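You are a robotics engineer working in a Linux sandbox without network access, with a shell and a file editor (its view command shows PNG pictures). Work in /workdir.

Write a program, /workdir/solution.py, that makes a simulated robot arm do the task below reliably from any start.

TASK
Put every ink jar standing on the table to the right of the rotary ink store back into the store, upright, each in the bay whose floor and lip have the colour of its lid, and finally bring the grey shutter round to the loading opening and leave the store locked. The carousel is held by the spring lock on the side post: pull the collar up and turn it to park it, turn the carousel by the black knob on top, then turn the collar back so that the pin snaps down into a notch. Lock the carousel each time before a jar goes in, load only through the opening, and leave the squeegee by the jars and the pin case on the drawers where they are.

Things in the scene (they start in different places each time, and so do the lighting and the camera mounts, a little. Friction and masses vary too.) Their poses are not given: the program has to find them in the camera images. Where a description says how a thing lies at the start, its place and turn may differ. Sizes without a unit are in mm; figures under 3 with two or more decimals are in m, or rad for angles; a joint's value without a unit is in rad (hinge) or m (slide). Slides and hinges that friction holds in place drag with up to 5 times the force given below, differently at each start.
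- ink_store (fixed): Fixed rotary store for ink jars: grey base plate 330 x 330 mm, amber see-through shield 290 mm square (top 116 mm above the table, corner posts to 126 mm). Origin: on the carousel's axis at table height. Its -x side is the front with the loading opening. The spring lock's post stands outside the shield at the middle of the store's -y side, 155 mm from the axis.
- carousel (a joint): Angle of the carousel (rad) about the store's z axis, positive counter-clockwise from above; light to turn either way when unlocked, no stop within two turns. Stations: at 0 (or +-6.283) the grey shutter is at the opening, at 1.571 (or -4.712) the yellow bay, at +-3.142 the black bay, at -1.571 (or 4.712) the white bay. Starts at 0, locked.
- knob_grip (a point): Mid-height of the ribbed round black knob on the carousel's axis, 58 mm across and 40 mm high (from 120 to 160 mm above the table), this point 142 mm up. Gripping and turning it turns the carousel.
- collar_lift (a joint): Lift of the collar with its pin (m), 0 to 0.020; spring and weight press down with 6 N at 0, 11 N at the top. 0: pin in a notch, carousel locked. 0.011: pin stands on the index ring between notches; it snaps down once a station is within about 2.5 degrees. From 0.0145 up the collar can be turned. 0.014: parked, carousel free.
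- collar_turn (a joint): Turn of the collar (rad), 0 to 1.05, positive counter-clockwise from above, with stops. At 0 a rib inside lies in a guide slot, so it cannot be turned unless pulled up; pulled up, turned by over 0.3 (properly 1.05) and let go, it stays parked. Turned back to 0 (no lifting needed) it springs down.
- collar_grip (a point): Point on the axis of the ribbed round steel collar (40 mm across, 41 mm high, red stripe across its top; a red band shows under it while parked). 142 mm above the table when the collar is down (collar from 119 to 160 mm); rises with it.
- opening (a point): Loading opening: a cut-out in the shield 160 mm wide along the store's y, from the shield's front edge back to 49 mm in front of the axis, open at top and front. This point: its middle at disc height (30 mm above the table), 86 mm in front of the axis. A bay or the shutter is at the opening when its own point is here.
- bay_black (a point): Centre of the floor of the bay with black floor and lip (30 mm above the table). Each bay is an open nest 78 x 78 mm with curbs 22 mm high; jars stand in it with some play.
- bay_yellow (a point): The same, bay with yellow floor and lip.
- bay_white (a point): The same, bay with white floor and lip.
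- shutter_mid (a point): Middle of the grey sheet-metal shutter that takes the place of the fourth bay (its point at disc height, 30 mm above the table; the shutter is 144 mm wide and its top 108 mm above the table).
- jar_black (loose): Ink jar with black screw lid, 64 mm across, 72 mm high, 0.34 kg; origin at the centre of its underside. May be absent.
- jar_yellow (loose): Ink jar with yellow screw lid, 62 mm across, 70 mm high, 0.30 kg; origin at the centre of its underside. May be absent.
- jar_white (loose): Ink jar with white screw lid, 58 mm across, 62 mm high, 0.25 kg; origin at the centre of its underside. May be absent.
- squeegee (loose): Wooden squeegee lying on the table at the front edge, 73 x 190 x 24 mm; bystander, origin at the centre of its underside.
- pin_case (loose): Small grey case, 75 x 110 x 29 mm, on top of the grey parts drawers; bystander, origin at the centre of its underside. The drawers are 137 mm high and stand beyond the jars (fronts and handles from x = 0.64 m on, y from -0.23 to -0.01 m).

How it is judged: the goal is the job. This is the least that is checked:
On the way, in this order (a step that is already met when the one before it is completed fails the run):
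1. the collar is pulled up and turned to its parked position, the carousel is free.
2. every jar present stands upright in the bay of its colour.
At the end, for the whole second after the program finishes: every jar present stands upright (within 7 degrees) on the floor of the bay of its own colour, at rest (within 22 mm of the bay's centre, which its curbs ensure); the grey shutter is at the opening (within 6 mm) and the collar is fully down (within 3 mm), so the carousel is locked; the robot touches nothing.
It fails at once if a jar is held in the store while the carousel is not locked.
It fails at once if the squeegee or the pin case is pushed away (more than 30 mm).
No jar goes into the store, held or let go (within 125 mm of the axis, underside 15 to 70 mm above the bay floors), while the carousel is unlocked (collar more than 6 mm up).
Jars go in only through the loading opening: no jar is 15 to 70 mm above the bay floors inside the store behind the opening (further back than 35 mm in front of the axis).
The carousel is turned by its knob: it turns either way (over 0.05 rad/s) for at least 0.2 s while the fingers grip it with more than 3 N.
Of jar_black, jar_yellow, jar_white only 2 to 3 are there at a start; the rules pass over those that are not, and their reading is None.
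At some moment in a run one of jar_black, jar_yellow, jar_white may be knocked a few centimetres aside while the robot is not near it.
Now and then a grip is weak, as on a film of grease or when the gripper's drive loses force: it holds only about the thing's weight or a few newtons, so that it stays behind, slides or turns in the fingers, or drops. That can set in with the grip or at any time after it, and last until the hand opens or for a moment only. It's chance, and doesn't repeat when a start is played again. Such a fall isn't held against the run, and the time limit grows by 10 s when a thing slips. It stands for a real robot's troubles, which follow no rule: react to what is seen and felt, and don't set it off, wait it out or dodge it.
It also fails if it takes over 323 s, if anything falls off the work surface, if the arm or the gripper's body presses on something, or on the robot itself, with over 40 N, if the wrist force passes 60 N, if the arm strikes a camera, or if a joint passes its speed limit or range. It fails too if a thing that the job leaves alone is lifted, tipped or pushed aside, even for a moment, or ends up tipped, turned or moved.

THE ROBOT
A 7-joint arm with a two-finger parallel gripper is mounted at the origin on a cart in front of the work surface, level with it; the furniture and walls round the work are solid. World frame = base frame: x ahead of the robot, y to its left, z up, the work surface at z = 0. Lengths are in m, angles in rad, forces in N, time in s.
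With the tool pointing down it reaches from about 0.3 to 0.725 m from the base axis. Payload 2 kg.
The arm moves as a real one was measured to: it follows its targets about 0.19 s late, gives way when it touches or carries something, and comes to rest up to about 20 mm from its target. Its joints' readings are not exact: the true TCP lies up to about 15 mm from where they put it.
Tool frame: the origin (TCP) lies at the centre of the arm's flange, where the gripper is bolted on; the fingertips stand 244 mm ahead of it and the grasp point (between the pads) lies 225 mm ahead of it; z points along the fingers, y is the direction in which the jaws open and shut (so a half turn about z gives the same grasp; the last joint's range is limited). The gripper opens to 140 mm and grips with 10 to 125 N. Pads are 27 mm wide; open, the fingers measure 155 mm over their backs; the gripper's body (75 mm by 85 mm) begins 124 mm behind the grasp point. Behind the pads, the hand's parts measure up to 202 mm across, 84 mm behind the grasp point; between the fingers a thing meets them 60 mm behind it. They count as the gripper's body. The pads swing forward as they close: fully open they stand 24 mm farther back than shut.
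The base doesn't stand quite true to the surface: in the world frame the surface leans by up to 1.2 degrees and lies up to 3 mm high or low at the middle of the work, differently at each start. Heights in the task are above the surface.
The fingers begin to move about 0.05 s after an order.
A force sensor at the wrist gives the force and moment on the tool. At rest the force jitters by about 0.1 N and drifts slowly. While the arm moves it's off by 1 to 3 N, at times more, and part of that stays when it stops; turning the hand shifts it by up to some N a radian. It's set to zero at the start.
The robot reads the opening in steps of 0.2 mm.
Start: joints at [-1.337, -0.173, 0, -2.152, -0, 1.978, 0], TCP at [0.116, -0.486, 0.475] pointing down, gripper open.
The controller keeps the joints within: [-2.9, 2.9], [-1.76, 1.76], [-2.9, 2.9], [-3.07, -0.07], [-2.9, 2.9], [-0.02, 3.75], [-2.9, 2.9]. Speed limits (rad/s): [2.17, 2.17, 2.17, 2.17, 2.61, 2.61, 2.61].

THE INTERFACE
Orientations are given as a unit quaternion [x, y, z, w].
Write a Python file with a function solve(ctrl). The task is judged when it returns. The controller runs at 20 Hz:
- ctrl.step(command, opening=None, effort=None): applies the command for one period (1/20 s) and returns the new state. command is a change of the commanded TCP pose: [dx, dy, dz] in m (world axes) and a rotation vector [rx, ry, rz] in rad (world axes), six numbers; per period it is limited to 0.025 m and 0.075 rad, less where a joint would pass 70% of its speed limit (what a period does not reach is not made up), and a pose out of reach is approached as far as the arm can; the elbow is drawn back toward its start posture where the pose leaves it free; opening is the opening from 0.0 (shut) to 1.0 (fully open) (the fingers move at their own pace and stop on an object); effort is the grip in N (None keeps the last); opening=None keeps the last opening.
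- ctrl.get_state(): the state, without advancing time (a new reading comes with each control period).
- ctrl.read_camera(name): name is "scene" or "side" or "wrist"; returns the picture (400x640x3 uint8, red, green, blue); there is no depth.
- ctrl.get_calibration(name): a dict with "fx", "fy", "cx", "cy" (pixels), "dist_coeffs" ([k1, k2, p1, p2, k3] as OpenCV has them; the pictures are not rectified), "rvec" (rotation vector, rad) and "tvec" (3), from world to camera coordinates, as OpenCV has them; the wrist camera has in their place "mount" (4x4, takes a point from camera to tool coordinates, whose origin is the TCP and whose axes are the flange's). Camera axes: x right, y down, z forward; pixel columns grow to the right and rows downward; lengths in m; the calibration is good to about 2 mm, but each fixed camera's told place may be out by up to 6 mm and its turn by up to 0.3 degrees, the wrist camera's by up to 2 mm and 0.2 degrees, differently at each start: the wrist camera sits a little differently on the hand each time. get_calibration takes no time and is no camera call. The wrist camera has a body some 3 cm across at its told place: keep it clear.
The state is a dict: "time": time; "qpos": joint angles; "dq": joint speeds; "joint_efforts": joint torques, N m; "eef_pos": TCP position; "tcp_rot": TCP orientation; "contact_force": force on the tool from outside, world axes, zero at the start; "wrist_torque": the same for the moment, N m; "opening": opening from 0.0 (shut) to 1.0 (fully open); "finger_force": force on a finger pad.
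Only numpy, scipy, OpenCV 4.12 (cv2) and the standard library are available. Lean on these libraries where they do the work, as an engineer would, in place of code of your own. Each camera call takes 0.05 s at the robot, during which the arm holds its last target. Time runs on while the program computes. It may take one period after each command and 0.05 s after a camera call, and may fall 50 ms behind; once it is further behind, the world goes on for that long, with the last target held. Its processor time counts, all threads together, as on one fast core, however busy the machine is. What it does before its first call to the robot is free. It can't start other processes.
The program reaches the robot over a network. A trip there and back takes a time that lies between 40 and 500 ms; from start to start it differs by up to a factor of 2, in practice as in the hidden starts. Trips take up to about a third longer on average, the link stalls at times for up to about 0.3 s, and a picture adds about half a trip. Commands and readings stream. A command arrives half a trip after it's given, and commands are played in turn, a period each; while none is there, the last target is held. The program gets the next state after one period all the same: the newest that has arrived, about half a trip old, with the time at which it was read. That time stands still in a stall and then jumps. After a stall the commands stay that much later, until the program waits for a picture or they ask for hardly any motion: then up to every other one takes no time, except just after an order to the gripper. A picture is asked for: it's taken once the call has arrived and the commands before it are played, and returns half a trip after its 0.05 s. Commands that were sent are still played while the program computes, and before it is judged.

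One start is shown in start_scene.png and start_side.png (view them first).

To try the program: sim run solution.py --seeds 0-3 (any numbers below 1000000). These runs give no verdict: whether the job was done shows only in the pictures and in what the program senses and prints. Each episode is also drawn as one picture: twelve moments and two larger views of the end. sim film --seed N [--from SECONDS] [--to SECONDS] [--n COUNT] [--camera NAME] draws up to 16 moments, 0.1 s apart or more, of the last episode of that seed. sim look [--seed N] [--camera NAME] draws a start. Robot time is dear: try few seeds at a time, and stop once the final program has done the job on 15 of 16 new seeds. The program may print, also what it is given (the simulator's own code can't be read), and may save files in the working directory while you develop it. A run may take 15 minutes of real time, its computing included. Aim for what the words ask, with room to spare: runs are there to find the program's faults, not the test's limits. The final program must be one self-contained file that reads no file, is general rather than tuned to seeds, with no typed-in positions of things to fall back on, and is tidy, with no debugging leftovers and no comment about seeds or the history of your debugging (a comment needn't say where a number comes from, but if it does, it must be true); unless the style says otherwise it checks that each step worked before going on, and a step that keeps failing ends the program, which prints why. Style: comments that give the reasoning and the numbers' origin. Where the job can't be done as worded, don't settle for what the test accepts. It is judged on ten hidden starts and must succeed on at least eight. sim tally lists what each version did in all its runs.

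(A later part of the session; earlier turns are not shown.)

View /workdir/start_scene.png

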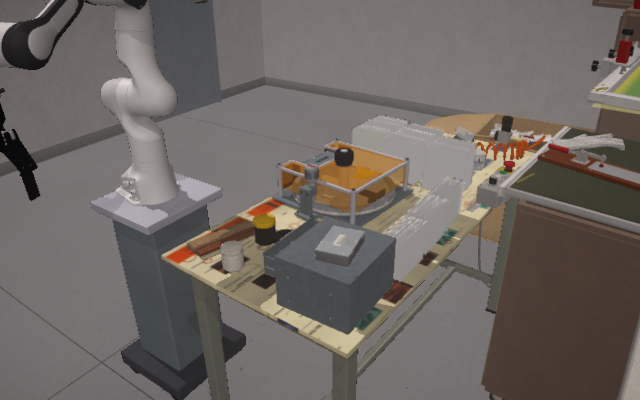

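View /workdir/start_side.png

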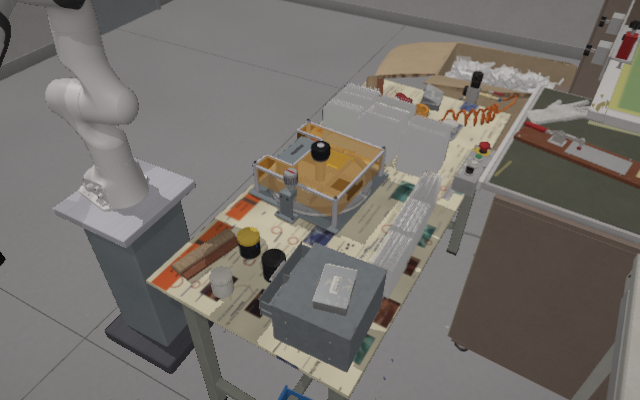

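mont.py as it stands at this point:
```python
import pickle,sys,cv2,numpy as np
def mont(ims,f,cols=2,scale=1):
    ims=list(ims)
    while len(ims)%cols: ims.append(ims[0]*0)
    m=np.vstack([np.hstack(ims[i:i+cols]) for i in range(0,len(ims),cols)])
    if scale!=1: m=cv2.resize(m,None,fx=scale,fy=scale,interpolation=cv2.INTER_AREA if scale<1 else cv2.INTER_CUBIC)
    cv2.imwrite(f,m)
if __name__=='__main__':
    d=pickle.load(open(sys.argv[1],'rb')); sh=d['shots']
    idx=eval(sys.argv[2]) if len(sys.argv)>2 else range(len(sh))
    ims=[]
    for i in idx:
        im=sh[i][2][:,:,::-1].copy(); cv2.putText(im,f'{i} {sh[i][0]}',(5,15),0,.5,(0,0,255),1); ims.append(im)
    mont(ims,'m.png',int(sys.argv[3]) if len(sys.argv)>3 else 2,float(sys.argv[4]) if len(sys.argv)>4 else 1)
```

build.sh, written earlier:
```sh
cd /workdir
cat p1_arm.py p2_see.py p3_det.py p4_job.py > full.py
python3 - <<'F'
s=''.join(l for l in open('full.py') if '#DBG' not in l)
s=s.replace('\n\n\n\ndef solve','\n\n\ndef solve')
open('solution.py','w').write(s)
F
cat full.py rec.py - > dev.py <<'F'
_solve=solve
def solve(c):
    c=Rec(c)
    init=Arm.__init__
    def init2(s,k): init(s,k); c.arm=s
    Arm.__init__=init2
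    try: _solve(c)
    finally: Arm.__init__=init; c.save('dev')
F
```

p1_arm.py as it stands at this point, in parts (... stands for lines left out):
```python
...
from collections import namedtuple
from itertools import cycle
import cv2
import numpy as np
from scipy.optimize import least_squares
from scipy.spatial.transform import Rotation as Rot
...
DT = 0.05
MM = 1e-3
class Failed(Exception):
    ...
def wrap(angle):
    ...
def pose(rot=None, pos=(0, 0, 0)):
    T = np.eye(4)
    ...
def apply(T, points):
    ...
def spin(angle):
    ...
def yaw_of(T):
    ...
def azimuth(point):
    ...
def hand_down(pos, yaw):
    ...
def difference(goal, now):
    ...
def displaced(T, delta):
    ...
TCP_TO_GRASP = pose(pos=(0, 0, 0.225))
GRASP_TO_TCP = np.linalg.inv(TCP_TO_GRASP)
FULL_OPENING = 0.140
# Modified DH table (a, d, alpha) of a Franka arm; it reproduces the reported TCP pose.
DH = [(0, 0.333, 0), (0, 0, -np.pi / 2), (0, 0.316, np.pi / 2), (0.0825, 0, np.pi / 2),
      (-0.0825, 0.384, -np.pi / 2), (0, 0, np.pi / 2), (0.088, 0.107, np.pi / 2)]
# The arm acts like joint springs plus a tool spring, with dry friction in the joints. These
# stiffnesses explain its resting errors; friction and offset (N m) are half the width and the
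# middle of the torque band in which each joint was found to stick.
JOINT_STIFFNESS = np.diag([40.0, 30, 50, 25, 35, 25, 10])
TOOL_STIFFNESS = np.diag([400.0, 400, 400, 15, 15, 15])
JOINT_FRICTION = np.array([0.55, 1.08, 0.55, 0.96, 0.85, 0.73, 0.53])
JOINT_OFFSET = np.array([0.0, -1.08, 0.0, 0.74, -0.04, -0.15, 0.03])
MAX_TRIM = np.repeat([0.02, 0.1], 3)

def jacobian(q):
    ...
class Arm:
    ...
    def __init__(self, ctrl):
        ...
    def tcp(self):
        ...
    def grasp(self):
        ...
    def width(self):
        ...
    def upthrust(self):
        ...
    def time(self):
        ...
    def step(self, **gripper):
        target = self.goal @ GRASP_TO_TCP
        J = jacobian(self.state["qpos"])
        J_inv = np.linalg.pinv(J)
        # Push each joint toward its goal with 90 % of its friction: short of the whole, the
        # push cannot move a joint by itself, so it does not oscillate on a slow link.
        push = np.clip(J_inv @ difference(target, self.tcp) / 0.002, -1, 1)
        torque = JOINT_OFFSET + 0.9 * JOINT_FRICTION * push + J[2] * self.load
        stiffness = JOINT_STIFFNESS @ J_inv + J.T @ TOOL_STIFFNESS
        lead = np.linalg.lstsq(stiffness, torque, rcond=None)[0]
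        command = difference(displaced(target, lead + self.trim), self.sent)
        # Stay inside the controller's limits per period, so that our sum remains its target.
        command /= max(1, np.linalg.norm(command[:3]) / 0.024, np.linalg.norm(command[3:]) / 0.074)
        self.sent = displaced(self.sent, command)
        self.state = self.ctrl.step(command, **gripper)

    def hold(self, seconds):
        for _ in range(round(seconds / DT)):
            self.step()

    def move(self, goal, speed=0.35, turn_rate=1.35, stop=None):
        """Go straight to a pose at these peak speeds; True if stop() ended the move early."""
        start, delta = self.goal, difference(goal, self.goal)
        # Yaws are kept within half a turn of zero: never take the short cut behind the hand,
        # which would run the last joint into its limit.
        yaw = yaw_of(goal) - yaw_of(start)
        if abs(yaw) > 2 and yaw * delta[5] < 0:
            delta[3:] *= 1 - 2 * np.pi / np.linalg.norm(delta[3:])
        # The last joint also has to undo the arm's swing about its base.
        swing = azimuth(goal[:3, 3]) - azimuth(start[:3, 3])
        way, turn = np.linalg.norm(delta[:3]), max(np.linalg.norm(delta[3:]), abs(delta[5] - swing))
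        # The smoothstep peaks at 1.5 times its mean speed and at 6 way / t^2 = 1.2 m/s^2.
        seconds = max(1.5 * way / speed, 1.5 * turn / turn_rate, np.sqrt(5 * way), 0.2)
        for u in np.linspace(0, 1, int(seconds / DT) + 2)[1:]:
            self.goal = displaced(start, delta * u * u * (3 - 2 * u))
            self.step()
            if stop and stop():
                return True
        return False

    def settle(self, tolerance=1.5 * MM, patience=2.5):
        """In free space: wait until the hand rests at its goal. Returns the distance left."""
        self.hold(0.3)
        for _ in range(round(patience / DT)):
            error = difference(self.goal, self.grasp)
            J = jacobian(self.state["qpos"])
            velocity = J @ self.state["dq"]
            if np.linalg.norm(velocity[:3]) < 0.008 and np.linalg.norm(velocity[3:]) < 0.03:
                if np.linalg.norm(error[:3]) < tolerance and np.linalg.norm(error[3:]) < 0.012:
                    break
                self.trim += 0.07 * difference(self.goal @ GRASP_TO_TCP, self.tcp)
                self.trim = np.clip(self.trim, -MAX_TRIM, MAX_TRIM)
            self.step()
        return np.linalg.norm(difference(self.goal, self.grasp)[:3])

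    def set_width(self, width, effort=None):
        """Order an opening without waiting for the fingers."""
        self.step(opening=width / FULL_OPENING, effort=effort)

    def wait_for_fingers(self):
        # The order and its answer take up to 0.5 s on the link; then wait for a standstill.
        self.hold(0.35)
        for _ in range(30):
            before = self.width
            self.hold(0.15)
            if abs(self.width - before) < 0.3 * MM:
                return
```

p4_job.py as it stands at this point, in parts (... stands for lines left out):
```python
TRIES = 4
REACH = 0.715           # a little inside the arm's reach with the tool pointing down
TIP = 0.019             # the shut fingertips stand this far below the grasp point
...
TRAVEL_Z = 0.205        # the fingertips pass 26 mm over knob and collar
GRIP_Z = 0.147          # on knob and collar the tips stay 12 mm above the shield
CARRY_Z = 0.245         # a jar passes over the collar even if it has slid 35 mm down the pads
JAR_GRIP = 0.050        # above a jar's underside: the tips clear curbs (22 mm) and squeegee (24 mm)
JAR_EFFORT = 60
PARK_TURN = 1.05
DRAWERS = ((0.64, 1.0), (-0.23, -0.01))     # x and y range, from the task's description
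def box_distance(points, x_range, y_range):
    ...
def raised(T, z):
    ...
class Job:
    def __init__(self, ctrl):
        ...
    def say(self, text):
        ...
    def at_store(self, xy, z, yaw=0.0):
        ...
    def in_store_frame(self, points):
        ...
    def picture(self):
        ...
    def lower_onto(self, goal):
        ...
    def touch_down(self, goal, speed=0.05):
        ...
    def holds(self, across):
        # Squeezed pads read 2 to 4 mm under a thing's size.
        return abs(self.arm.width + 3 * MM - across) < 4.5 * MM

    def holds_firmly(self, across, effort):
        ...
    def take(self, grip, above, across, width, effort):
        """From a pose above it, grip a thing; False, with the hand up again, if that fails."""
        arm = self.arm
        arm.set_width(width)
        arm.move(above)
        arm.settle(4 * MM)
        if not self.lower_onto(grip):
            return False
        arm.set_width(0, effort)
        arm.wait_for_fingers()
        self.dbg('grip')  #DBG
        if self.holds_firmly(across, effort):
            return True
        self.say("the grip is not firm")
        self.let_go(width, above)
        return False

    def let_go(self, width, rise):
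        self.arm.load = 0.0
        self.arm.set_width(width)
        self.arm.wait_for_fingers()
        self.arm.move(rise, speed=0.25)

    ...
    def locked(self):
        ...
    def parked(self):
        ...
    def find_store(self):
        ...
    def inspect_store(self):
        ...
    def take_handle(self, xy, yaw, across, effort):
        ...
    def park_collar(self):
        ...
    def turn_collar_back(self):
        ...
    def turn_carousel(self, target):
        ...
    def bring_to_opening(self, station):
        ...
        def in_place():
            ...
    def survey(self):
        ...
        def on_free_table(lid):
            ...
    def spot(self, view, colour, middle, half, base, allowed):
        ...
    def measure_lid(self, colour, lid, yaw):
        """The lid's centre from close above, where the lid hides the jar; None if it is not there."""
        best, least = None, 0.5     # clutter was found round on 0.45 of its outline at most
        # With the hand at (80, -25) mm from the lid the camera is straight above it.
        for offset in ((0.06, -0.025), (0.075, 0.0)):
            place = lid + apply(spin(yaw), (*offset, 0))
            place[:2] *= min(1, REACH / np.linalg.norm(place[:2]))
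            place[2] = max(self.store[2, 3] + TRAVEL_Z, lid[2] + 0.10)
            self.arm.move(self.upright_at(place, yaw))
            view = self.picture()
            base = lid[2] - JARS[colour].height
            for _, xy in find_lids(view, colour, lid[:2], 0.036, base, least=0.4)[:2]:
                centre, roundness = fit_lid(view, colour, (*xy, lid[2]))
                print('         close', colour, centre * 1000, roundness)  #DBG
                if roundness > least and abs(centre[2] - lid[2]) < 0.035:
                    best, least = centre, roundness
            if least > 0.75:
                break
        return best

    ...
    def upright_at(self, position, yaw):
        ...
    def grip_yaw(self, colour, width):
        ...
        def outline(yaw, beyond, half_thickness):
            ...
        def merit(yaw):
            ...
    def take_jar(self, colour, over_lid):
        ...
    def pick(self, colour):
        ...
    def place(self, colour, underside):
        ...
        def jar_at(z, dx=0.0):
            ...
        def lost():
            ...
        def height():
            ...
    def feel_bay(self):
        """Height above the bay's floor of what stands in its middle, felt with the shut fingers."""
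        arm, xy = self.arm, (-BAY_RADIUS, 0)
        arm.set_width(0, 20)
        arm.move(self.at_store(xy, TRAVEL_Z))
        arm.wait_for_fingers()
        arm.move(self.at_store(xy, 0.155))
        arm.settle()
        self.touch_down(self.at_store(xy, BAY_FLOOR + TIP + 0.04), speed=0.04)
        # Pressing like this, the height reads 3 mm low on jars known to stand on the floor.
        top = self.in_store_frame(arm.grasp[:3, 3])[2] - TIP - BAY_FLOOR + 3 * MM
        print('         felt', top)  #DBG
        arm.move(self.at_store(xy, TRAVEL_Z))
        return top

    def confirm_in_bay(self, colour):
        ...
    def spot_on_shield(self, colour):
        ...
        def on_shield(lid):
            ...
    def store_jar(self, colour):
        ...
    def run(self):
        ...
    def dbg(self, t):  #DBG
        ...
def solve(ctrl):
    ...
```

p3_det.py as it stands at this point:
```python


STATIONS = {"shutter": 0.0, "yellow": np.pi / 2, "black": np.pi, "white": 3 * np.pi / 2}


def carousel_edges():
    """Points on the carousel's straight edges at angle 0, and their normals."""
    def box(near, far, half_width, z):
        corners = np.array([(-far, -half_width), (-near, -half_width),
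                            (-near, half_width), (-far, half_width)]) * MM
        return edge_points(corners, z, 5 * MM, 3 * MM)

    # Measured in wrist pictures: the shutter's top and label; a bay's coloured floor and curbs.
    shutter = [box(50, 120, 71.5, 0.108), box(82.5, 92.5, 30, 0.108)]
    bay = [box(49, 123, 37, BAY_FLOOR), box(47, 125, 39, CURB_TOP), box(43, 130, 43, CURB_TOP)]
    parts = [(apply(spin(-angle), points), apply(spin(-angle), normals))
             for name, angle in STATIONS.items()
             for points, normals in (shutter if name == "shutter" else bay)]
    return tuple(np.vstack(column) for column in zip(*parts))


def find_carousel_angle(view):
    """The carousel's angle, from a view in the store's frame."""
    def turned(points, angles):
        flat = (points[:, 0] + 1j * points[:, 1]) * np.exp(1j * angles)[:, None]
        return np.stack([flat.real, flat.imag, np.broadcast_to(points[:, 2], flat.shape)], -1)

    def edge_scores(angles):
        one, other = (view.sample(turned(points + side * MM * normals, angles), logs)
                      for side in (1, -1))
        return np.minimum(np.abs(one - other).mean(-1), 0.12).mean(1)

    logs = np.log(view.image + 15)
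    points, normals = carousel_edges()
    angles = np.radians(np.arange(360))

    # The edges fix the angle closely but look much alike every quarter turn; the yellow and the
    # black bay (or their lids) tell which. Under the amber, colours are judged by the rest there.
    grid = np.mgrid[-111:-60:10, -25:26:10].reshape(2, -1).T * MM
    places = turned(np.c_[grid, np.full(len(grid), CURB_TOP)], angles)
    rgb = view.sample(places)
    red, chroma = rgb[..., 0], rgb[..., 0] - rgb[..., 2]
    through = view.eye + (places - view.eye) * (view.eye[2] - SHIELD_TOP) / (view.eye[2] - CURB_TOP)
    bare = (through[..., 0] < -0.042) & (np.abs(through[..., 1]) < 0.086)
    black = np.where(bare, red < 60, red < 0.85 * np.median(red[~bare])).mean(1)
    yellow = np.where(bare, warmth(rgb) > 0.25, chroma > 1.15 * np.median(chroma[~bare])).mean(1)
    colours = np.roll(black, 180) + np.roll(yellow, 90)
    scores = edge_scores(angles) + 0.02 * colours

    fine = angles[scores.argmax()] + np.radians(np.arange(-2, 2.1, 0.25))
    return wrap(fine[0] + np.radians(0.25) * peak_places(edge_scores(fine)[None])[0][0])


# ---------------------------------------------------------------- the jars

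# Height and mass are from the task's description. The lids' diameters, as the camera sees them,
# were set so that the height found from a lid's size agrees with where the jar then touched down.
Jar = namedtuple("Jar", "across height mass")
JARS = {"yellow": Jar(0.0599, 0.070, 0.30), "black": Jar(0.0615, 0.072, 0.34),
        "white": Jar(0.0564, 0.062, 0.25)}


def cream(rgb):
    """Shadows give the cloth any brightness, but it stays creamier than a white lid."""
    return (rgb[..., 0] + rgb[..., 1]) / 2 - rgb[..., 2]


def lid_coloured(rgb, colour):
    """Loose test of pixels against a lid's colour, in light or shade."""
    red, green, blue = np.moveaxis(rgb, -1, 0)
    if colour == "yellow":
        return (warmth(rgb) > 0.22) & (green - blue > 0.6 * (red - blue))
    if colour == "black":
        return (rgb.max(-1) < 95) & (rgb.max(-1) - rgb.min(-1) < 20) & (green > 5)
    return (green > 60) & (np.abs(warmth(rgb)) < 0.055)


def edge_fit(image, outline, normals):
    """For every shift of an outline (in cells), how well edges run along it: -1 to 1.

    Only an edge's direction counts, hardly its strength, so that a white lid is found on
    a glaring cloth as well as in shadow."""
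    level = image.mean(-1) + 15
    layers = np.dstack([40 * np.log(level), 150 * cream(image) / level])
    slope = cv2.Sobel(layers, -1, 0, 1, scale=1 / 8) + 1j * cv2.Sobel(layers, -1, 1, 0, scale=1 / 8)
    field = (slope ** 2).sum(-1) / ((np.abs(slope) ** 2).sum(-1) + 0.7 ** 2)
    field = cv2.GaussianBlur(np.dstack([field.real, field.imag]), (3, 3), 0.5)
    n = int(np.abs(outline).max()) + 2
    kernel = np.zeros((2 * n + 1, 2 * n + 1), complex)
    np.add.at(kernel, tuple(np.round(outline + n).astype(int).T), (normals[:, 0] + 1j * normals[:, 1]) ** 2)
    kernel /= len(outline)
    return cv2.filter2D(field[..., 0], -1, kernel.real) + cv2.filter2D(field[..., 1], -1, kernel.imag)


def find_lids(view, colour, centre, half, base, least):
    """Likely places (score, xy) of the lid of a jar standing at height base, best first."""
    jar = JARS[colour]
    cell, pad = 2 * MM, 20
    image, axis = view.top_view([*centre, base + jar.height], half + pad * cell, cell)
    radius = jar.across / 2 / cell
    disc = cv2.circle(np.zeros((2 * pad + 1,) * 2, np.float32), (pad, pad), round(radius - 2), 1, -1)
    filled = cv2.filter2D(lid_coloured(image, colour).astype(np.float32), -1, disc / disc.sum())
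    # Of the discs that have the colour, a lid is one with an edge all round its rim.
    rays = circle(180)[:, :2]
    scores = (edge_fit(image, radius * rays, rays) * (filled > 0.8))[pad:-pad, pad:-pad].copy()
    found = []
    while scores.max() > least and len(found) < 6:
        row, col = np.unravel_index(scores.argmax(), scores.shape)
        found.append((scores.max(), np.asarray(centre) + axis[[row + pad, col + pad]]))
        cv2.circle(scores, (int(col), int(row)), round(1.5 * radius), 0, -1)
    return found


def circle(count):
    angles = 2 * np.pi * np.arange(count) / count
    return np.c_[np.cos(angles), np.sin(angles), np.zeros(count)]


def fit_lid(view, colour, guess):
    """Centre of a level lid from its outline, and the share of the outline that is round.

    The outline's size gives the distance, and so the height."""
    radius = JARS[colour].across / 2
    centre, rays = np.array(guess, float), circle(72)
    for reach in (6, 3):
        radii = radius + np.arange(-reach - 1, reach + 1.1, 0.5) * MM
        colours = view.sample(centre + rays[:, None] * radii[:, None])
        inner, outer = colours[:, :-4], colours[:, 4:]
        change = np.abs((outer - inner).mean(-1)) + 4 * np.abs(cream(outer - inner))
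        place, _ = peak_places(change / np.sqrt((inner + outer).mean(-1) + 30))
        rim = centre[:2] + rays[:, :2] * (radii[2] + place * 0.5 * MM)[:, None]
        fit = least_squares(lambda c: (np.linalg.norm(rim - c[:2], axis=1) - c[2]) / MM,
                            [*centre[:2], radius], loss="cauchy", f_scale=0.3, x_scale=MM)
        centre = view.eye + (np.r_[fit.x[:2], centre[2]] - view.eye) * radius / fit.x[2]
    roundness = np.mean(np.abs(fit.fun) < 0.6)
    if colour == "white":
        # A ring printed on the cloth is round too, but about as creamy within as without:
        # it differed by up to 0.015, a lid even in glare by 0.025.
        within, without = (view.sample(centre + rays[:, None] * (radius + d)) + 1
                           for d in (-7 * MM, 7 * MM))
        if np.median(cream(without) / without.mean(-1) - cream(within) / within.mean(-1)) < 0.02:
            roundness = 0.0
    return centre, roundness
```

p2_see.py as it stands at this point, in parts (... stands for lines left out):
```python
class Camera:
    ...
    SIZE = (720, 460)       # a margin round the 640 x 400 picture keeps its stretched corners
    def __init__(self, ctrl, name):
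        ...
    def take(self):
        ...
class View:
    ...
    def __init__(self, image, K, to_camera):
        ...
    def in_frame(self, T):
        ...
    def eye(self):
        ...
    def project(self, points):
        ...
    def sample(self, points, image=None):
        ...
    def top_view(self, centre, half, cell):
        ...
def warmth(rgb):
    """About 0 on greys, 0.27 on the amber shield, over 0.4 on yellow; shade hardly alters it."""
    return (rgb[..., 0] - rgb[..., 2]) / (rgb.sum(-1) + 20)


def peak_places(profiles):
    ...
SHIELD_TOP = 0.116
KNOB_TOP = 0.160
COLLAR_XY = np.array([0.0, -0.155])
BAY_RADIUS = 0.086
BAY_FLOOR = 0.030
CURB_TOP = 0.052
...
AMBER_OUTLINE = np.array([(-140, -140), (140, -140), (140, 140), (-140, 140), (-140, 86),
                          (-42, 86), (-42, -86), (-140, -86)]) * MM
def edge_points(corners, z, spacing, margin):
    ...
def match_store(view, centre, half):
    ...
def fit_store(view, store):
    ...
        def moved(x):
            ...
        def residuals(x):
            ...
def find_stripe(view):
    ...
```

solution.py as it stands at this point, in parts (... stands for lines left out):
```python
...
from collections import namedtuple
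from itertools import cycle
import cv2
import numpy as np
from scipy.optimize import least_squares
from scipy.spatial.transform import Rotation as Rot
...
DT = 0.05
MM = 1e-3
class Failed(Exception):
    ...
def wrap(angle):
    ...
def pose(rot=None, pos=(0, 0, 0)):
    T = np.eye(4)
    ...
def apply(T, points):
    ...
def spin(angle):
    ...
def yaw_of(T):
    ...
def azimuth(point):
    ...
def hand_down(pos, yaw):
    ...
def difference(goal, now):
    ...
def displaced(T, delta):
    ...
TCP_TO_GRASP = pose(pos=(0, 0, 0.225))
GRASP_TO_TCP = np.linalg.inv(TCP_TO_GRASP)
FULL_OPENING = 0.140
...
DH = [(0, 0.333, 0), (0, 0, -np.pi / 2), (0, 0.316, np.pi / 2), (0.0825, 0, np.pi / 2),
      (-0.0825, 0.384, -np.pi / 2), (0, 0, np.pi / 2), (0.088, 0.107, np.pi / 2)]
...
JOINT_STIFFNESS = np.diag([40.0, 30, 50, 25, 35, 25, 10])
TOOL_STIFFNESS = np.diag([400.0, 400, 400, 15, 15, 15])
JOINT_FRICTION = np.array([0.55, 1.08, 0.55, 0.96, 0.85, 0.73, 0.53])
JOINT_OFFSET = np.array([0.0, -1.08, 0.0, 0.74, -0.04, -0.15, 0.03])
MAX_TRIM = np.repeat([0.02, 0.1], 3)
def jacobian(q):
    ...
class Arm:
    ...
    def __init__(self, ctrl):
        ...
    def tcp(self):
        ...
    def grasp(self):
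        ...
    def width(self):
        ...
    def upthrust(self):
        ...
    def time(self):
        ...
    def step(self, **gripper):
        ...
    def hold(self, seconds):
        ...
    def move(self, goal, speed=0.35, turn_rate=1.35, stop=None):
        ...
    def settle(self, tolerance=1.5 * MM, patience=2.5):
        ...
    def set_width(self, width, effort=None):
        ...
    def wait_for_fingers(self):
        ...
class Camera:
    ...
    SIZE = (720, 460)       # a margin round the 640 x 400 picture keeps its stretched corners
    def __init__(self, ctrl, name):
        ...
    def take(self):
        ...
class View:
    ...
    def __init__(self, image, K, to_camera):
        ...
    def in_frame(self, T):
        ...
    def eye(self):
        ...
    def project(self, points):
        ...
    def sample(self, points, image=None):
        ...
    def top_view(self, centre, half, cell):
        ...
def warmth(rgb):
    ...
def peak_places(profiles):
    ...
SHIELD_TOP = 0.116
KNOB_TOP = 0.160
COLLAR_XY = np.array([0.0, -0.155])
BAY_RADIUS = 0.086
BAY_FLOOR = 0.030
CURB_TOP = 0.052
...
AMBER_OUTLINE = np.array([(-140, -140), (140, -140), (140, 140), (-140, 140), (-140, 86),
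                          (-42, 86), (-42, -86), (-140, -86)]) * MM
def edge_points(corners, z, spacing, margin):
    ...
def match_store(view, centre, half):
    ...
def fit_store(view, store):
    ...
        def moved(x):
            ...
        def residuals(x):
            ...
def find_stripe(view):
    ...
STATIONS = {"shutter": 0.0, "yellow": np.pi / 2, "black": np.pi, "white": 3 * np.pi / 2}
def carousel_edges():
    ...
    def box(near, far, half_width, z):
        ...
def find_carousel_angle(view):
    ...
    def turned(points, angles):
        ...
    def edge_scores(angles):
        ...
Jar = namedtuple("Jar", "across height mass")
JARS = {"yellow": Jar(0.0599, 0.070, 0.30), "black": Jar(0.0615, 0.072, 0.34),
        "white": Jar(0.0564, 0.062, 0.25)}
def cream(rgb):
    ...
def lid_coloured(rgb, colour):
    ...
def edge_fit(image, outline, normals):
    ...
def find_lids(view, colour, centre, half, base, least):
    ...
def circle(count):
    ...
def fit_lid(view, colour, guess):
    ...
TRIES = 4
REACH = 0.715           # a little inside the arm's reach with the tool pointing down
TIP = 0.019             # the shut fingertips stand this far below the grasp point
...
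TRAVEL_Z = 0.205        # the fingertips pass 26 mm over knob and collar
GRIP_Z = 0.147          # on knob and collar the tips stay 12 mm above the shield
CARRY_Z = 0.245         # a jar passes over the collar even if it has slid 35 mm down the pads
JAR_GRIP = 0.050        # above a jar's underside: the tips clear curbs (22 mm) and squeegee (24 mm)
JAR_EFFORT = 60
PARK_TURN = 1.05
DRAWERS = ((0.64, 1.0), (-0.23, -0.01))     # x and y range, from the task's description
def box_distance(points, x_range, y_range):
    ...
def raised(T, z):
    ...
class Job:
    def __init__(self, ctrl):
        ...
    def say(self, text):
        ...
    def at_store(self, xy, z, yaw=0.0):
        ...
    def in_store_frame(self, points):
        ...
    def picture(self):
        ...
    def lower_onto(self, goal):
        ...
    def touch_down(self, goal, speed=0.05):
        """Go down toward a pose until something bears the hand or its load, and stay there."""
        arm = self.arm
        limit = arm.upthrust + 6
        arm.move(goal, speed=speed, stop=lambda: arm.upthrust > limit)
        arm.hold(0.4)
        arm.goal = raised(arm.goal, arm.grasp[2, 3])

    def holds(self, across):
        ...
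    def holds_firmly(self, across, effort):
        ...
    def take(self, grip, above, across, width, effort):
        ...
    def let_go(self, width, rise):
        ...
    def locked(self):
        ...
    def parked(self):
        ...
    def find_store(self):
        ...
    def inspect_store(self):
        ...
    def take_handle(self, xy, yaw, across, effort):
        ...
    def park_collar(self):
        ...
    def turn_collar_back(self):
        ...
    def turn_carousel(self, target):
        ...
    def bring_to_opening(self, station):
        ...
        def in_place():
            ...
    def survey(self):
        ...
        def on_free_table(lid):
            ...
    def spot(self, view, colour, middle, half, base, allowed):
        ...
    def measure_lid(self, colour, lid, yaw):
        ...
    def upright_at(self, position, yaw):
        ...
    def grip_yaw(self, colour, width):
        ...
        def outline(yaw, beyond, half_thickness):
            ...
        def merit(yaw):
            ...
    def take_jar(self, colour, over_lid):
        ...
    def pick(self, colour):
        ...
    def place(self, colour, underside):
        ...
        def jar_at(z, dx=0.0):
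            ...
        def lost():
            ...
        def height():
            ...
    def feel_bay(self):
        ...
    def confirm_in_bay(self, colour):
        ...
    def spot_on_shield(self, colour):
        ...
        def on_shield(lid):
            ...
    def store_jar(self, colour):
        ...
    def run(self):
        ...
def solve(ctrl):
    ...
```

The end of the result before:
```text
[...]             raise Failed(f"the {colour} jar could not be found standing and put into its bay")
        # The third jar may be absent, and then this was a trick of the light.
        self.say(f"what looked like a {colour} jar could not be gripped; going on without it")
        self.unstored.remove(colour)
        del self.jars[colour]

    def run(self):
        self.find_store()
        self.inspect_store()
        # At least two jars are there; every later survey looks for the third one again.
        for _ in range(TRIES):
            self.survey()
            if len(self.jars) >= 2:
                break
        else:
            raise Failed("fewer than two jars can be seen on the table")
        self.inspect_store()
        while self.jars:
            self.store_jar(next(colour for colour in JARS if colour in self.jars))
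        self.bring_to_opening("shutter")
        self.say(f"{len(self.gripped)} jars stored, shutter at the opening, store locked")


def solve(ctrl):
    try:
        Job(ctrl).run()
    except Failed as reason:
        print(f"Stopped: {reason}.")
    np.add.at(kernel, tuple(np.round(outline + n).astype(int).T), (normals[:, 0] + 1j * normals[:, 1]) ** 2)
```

```bash
cd /workdir; python3 - <<'E'
s=open('p1_arm.py').read()
a=s.index('    def wait_for_fingers')
s=s[:a]+'''    def move_fingers(self, width, effort=None):
        """Order an opening and wait until the fingers have moved and stand still again."""
        start = self.width
        self.set_width(width, effort)
        for _ in range(12):
            before, since = self.width, self.time
            self.hold(0.15)
            # While the link stalls the readings stand still too, and so does their time.
            still = abs(self.width - before) < 0.3 * MM and self.time - since > 0.1
            if still and (abs(self.width - start) > 2 * MM or abs(self.width - width) < 2 * MM):
                return
'''
s=s.replace("""        self.hold(0.3)
        for _ in range(round(patience / DT)):
""","""        self.hold(0.3)
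        last_read = None
        for _ in range(round(patience / DT)):
""").replace("""            J = jacobian(self.state["qpos"])
            velocity = J @ self.state["dq"]
            if np.linalg.norm(velocity[:3]) < 0.008 and np.linalg.norm(velocity[3:]) < 0.03:
""","""            velocity = jacobian(self.state["qpos"]) @ self.state["dq"]
            resting = np.linalg.norm(velocity[:3]) < 0.008 and np.linalg.norm(velocity[3:]) < 0.03
            if resting and self.time != last_read:
""").replace("""MAX_TRIM)
            self.step()""","""MAX_TRIM)
            last_read = self.time
            self.step()""").replace("are half the width and the\n# middle of the torque band in which each joint was found to stick.","are about half the width\n# and the middle of the torque band in which each joint was found to stick.")
open('p1_arm.py','w').write(s)
s=open('p4_job.py').read()
s=s.replace("""        arm.set_width(0, effort)
        arm.wait_for_fingers()
""","""        arm.move_fingers(0, effort)
""").replace("""        self.arm.set_width(width)
        self.arm.wait_for_fingers()
""","""        self.arm.move_fingers(width)
""").replace("""        arm.set_width(0, 20)
        arm.move(self.at_store(xy, TRAVEL_Z))
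        arm.wait_for_fingers()
""","""        arm.move_fingers(0, 20)
        arm.move(self.at_store(xy, TRAVEL_Z))
""").replace("read 2 to 4 mm","read 1 to 4 mm").replace("# clutter was found round on 0.45 of its outline at most","# clutter seldom came out more than 0.45 round")
open('p4_job.py','w').write(s)
s=open('p3_det.py').read()
s=s.replace("""    np.add.at(kernel, tuple(np.round(outline + n).astype(int).T), (normals[:, 0] + 1j * normals[:, 1]) ** 2)
    kernel /= len(outline)
""","""    cells = tuple(np.round(outline + n).astype(int).T)
    np.add.at(kernel, cells, (normals[:, 0] + 1j * normals[:, 1]) ** 2 / len(outline))
""").replace("""    field = (slope ** 2)""","""    # Squaring the complex slope makes light-to-dark and dark-to-light edges count alike.
    field = (slope ** 2)""")
open('p3_det.py','w').write(s)
s=open('p2_see.py').read()
s=s.replace("over 0.4 on yellow","0.4 on yellow")
open('p2_see.py','w').write(s)
E
grep -n wait_for p*.py | grep -v p3_new; sh build.sh; cat dev.py - > inj3.py <<'E'
_place=Job.place; _n=[0]
def place(s,colour,u):
    _n[0]+=1; a=s.arm
    if _n[0]==1:
        print('INJECT on shield'); g=s.at_store((-.09,-.113),.245); a.move(g); s.touch_down(s.at_store((-.09,-.113),.16),speed=.08); s.let_go(.085,g); return False
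    if _n[0]==3:
        print('INJECT 11 mm error'); u=u+[.011,0,0]
    return _place(s,colour,u)
Job.place=place
_tc=Job.turn_carousel; _m=[0]
def tc(s,t):
    _m[0]+=1
    if _m[0]==1: print('INJECT short turn'); t-=.09
    _tc(s,t)
Job.turn_carousel=tc
E
sim run inj3.py --seeds 12 | grep -v "grip err\|drawn"
```

```text
seed 12: ran (193.73 s, 1.43 s of it while the program computed)
  peaks (forces smoothed over 0.04 s; joint_speed as a share of its limit): {'wrist_N': 16.86, 'joint_speed': 0.51}
  printed:
       5.0 s  collar up -1 mm and turned -0.00, carousel at 0.7 degrees
             survey yellow 0.96 [ 540. -151.   82.] 0.89
             survey black 0.86 [ 444. -213.   84.] 0.58
      10.6 s  collar up -1 mm and turned -0.00, carousel at 0.0 degrees
      20.5 s  collar up 13 mm and turned 1.05, carousel at 0.1 degrees
    INJECT short turn
      29.3 s  collar up 13 mm and turned 1.05, carousel at 84.9 degrees
      39.2 s  collar up 10 mm and turned -0.00, carousel at 84.9 degrees
      49.5 s  collar up 13 mm and turned 1.05, carousel at 84.9 degrees
      56.0 s  collar up 13 mm and turned 1.05, carousel at 90.0 degrees
      64.7 s  collar up -1 mm and turned -0.00, carousel at 90.0 degrees
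             survey yellow 0.95 [ 540. -153.   82.] 0.83
             survey black 0.88 [ 512. -209.   84.] 0.83
             close yellow [ 540.837 -151.066   86.422] 0.9722222222222222
      69.5 s  picking the yellow jar
    INJECT on shield
             down err [  5.2  -0.8  16.6  -0.3 -22.2  -0.4] F [-1.  -0.2  7.1] w 56.8 ff 68.6
      82.0 s  collar up -1 mm and turned 0.00, carousel at 89.5 degrees
             survey yellow 0.92 [483. 171. 198.] 0.97
             close yellow [485.35  166.652 194.597] 0.9722222222222222
      84.1 s  picking the yellow jar
      88.4 s  the grip is failing
             down err [  2.6   1.3  15.2   4.2 -12.9   0.1] F [-1.6 -0.9  5.4] w 57.0 ff 68.1
      92.8 s  collar up -1 mm and turned -0.01, carousel at 90.0 degrees
             survey yellow 0.92 [487. 169. 198.] 0.96
             close yellow [488.321 164.758 194.216] 0.9583333333333334
      94.8 s  picking the yellow jar
             down err [ 0.3 -0.   6.5  2.1 -4.6 -0.1] F [-0.2 -0.5  0.3] w 57.7 ff 63.5
             jar bottom [-87.219   0.028  27.463]
     109.9 s  collar up -1 mm and turned -0.01, carousel at 90.0 degrees
     109.9 s  the yellow jar stands in its bay
     119.9 s  collar up 13 mm and turned 1.05, carousel at 90.0 degrees
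     128.8 s  collar up 13 mm and turned 1.05, carousel at 179.1 degrees
     138.2 s  collar up -1 mm and turned -0.01, carousel at 179.7 degrees
             survey black 0.9 [ 512. -209.   84.] 0.67
             close black [ 513.639 -207.044   86.481] 0.9861111111111112
     143.2 s  picking the black jar
    INJECT 11 mm error
             down err [ 1.  -2.6  5.3  0.6 -6.5 -1.9] F [ 0.7 -0.1 -3.7] w 59.5 ff 62.6
             jar bottom [-86.508  -2.633  38.191]
     159.7 s  collar up -1 mm and turned -0.01, carousel at 179.7 degrees
     159.7 s  the black jar stands in its bay
     169.7 s  collar up 13 mm and turned 1.05, carousel at 179.6 degrees
     182.0 s  collar up 13 mm and turned 1.06, carousel at 359.3 degrees
     192.0 s  collar up -1 mm and turned -0.00, carousel at 359.5 degrees
     192.0 s  2 jars stored, shutter at the opening, store locked
    saved d/dev_f948.pkl
1 run
```

```bash
cd /workdir; python3 - <<'E'
s=open('p4_job.py').read()
s=s.replace("""        arm.move(goal, speed=speed, stop=lambda: arm.upthrust > limit)
        arm.hold(0.4)
""","""        for _ in range(3):
            touched = arm.move(goal, speed=speed, stop=lambda: arm.upthrust > limit)
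            arm.hold(0.4)
            # A passing bump, as on a curb's edge, leaves no force behind: carry on then.
            if not touched or arm.upthrust > limit - 3:
                break
""")
open('p4_job.py','w').write(s)
E
sh build.sh; grep -c DBG solution.py; sed -n 355,470p solution.py; ls -t pics | head -1; cp pics/$(ls -t pics | head -1) m.png
```

View /workdir/m.png

```text
0
            miss = ((view.in_frame(T).project(p) - found) * across).sum(1)
            # Part of a flat outline fixes the lean only weakly: stay near the lean given.
            return np.r_[miss, (T[:2, 2] - lean) * 50]

        fit = least_squares(residuals, np.zeros(6), loss="cauchy", f_scale=reach / 6,
                            x_scale=[MM] * 3 + [0.005] * 3, max_nfev=6)
        store = moved(fit.x)
    close = np.abs(fit.fun[:-2]) < 1.0
    if min((close & (np.abs(n[:, k]) > 0.5)).sum() for k in (0, 1)) < 12:
        return None
    return store


def find_stripe(view):
    """The collar's lift and turn from its red stripe (view in the store's frame), or None."""
    image, axis = view.top_view([*COLLAR_XY, KNOB_TOP + 7 * MM], 30 * MM, 0.5 * MM)
    red, green, blue = np.moveaxis(image, -1, 0)
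    redness = (red - green - np.abs(green - blue)) / (red + 10)
    count, labels, stats, _ = cv2.connectedComponentsWithStats((redness > 0.3).astype(np.uint8))
    for label in 1 + np.argsort(-stats[1:, cv2.CC_STAT_AREA]):
        xy = axis[np.argwhere(labels == label)]
        if len(xy) < 150:
            break
        variances, directions = np.linalg.eigh(np.cov(xy.T))
        width, length = np.sqrt(12 * variances)
        if not (24 * MM < length < 36 * MM and width < 8 * MM):
            continue
        # The stripe's middle is on the collar's axis: see at what height our ray passes it.
        ray = np.r_[COLLAR_XY + xy.mean(0), KNOB_TOP + 7 * MM] - view.eye
        point = view.eye + ray * ((COLLAR_XY - view.eye[:2]) @ ray[:2]) / (ray[:2] @ ray[:2])
        turn = wrap(2 * np.arctan2(directions[1, 1], directions[0, 1]) - 1.0) / 2 + 0.5
        return point[2] - KNOB_TOP, turn
    return None


STATIONS = {"shutter": 0.0, "yellow": np.pi / 2, "black": np.pi, "white": 3 * np.pi / 2}


def carousel_edges():
    """Points on the carousel's straight edges at angle 0, and their normals."""
    def box(near, far, half_width, z):
        corners = np.array([(-far, -half_width), (-near, -half_width),
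                            (-near, half_width), (-far, half_width)]) * MM
        return edge_points(corners, z, 5 * MM, 3 * MM)

    # Measured in wrist pictures: the shutter's top and label; a bay's coloured floor and curbs.
    shutter = [box(50, 120, 71.5, 0.108), box(82.5, 92.5, 30, 0.108)]
    bay = [box(49, 123, 37, BAY_FLOOR), box(47, 125, 39, CURB_TOP), box(43, 130, 43, CURB_TOP)]
    parts = [(apply(spin(-angle), points), apply(spin(-angle), normals))
             for name, angle in STATIONS.items()
             for points, normals in (shutter if name == "shutter" else bay)]
    return tuple(np.vstack(column) for column in zip(*parts))


def find_carousel_angle(view):
    """The carousel's angle, from a view in the store's frame."""
    def turned(points, angles):
        flat = (points[:, 0] + 1j * points[:, 1]) * np.exp(1j * angles)[:, None]
        return np.stack([flat.real, flat.imag, np.broadcast_to(points[:, 2], flat.shape)], -1)

    def edge_scores(angles):
        one, other = (view.sample(turned(points + side * MM * normals, angles), logs)
                      for side in (1, -1))
        return np.minimum(np.abs(one - other).mean(-1), 0.12).mean(1)

    logs = np.log(view.image + 15)
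    points, normals = carousel_edges()
    angles = np.radians(np.arange(360))

    # The edges fix the angle closely but look much alike every quarter turn; the yellow and the
    # black bay (or their lids) tell which. Under the amber, colours are judged by the rest there.
    grid = np.mgrid[-111:-60:10, -25:26:10].reshape(2, -1).T * MM
    places = turned(np.c_[grid, np.full(len(grid), CURB_TOP)], angles)
    rgb = view.sample(places)
    red, chroma = rgb[..., 0], rgb[..., 0] - rgb[..., 2]
    through = view.eye + (places - view.eye) * (view.eye[2] - SHIELD_TOP) / (view.eye[2] - CURB_TOP)
    bare = (through[..., 0] < -0.042) & (np.abs(through[..., 1]) < 0.086)
    black = np.where(bare, red < 60, red < 0.85 * np.median(red[~bare])).mean(1)
    yellow = np.where(bare, warmth(rgb) > 0.25, chroma > 1.15 * np.median(chroma[~bare])).mean(1)
    colours = np.roll(black, 180) + np.roll(yellow, 90)
    scores = edge_scores(angles) + 0.02 * colours

    fine = angles[scores.argmax()] + np.radians(np.arange(-2, 2.1, 0.25))
    return wrap(fine[0] + np.radians(0.25) * peak_places(edge_scores(fine)[None])[0][0])


# ---------------------------------------------------------------- the jars

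# Height and mass are from the task's description. The lids' diameters, as the camera sees them,
# were set so that the height found from a lid's size agrees with where the jar then touched down.
Jar = namedtuple("Jar", "across height mass")
JARS = {"yellow": Jar(0.0599, 0.070, 0.30), "black": Jar(0.0615, 0.072, 0.34),
        "white": Jar(0.0564, 0.062, 0.25)}


def cream(rgb):
    """Shadows give the cloth any brightness, but it stays creamier than a white lid."""
    return (rgb[..., 0] + rgb[..., 1]) / 2 - rgb[..., 2]


def lid_coloured(rgb, colour):
    """Loose test of pixels against a lid's colour, in light or shade."""
    red, green, blue = np.moveaxis(rgb, -1, 0)
    if colour == "yellow":
        return (warmth(rgb) > 0.22) & (green - blue > 0.6 * (red - blue))
    if colour == "black":
        return (rgb.max(-1) < 95) & (rgb.max(-1) - rgb.min(-1) < 20) & (green > 5)
    return (green > 60) & (np.abs(warmth(rgb)) < 0.055)


def edge_fit(image, outline, normals):
    """For every shift of an outline (in cells), how well edges run along it: -1 to 1.

    Only an edge's direction counts, hardly its strength, so that a white lid is found on
    a glaring cloth as well as in shadow."""
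    level = image.mean(-1) + 15
film_33_12.png
```

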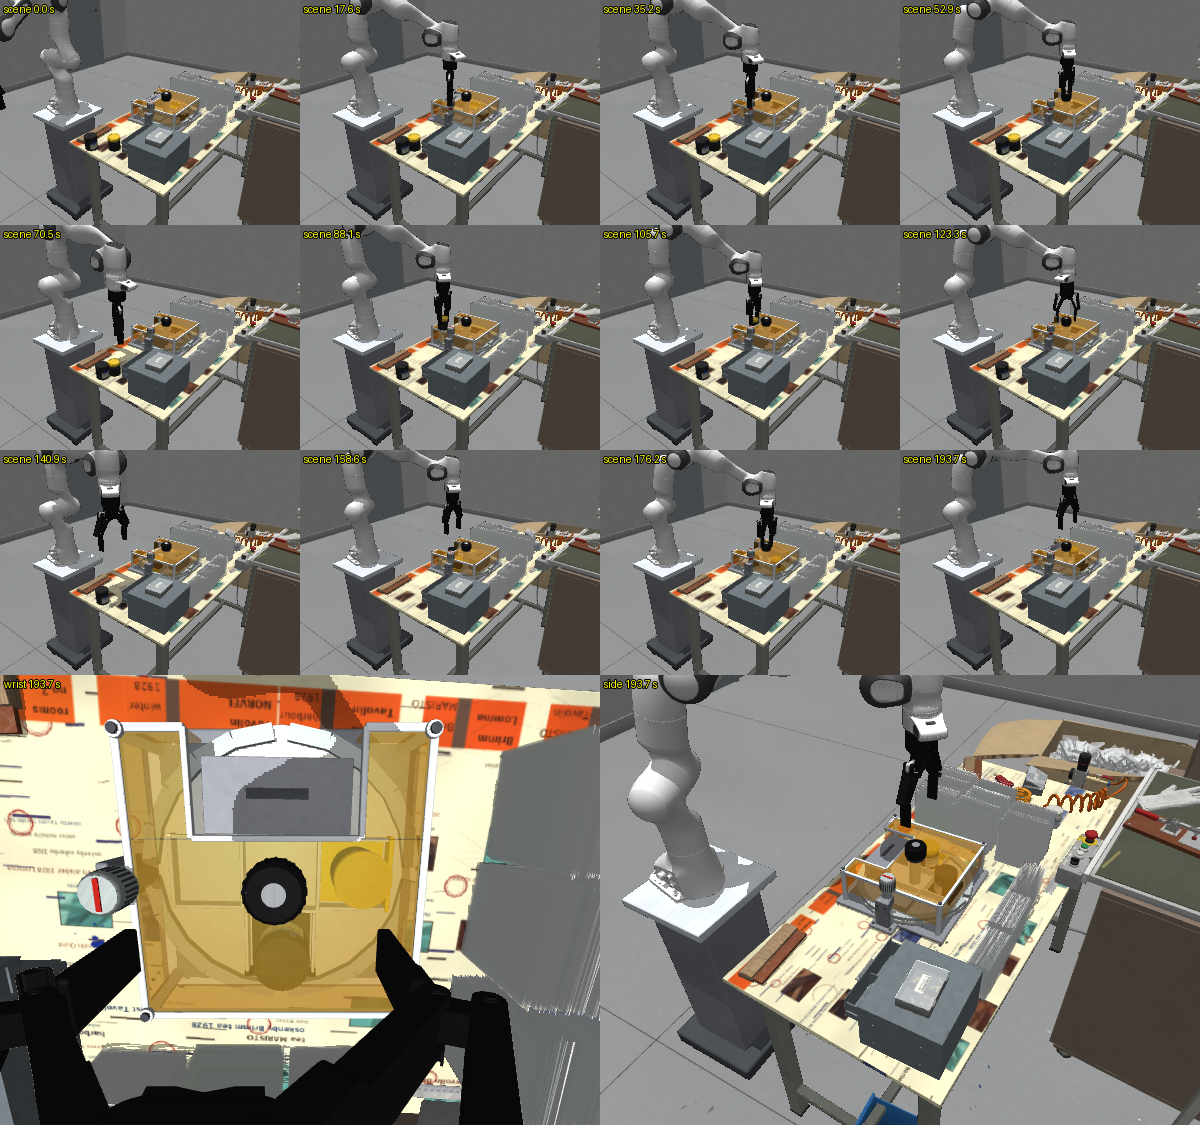

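```bash
cd /workdir; sed -i 's/    count, labels, stats/    _, labels, stats/' p2_see.py; sh build.sh; md5sum solution.py; sim run solution.py --seeds 1000-1007 > v1.txt; grep -v "collar up\|printed\|picking" v1.txt; cat > ends.py <<'E'
import re,sys,cv2,numpy as np
from mont import mont
out=[]
for seed,f in re.findall(r'seed (\d+) drawn, picture: (\S+)',open(sys.argv[1]).read()):
    im=cv2.imread(f); t=np.hstack([cv2.resize(im[50:225,20:260],(617,450)),im[675:,60:480],im[775:,700:1050].repeat(1,0)[:350].copy() if 0 else cv2.resize(im[775:1125,700:1050],(450,450))])
    cv2.putText(t,seed,(5,30),0,1,(0,0,255),2); out.append(t)
mont(out,'m.png',2,.66)
E
python3 ends.py v1.txt
```

View /workdir/m.png

```text
a4aad94258112b0b1b8ef516b2a2a4b0  solution.py
seed 1000: ran (181.94 s, 1.17 s of it while the program computed)
  peaks (forces smoothed over 0.04 s; joint_speed as a share of its limit): {'wrist_N': 15.55, 'joint_speed': 0.5}
      58.1 s  the yellow jar stands in its bay
     104.0 s  the black jar stands in its bay
     154.1 s  the white jar stands in its bay
     180.4 s  3 jars stored, shutter at the opening, store locked
seed 1001: ran (141.8 s, 0.76 s of it while the program computed)
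  peaks (forces smoothed over 0.04 s; joint_speed as a share of its limit): {'wrist_N': 15.86, 'joint_speed': 0.51}
      62.1 s  the yellow jar stands in its bay
     113.9 s  the white jar stands in its bay
     140.2 s  2 jars stored, shutter at the opening, store locked
seed 1002: ran (187.74 s, 1.3 s of it while the program computed)
  peaks (forces smoothed over 0.04 s; joint_speed as a share of its limit): {'wrist_N': 17.35, 'joint_speed': 0.51}
      60.4 s  the yellow jar stands in its bay
     108.5 s  the black jar stands in its bay
     157.9 s  the white jar stands in its bay
     186.1 s  3 jars stored, shutter at the opening, store locked
seed 1003: ran (145.43 s, 1.0 s of it while the program computed)
  peaks (forces smoothed over 0.04 s; joint_speed as a share of its limit): {'wrist_N': 17.94, 'joint_speed': 0.53}
      62.6 s  the yellow jar stands in its bay
     113.0 s  the black jar stands in its bay
     143.8 s  2 jars stored, shutter at the opening, store locked
seed 1004: ran (141.03 s, 0.85 s of it while the program computed)
  peaks (forces smoothed over 0.04 s; joint_speed as a share of its limit): {'wrist_N': 16.75, 'joint_speed': 0.51}
      63.9 s  the black jar stands in its bay
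     111.2 s  the white jar stands in its bay
     139.4 s  2 jars stored, shutter at the opening, store locked
seed 1005: ran (183.37 s, 0.93 s of it while the program computed)
  peaks (forces smoothed over 0.04 s; joint_speed as a share of its limit): {'wrist_N': 15.51, 'joint_speed': 0.51}
      58.2 s  the yellow jar stands in its bay
     106.5 s  the black jar stands in its bay
     154.4 s  the white jar stands in its bay
     181.7 s  3 jars stored, shutter at the opening, store locked
seed 1006: ran (147.06 s, 0.77 s of it while the program computed)
  peaks (forces smoothed over 0.04 s; joint_speed as a share of its limit): {'wrist_N': 15.35, 'joint_speed': 0.51}
      60.7 s  the yellow jar stands in its bay
     111.9 s  the black jar stands in its bay
     145.3 s  2 jars stored, shutter at the opening, store locked
seed 1007: ran (193.19 s, 1.13 s of it while the program computed)
  peaks (forces smoothed over 0.04 s; joint_speed as a share of its limit): {'wrist_N': 16.83, 'joint_speed': 0.5}
      61.4 s  the yellow jar stands in its bay
     113.4 s  the black jar stands in its bay
     162.9 s  the white jar stands in its bay
     191.5 s  3 jars stored, shutter at the opening, store locked
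seed 1000 drawn, picture: /workdir/pics/film_41_1000.png
seed 1001 drawn, picture: /workdir/pics/film_41_1001.png
seed 1002 drawn, picture: /workdir/pics/film_41_1002.png
seed 1003 drawn, picture: /workdir/pics/film_41_1003.png
seed 1004 drawn, picture: /workdir/pics/film_41_1004.png
seed 1005 drawn, picture: /workdir/pics/film_41_1005.png
seed 1006 drawn, picture: /workdir/pics/film_41_1006.png
seed 1007 drawn, picture: /workdir/pics/film_41_1007.png
8 run
```

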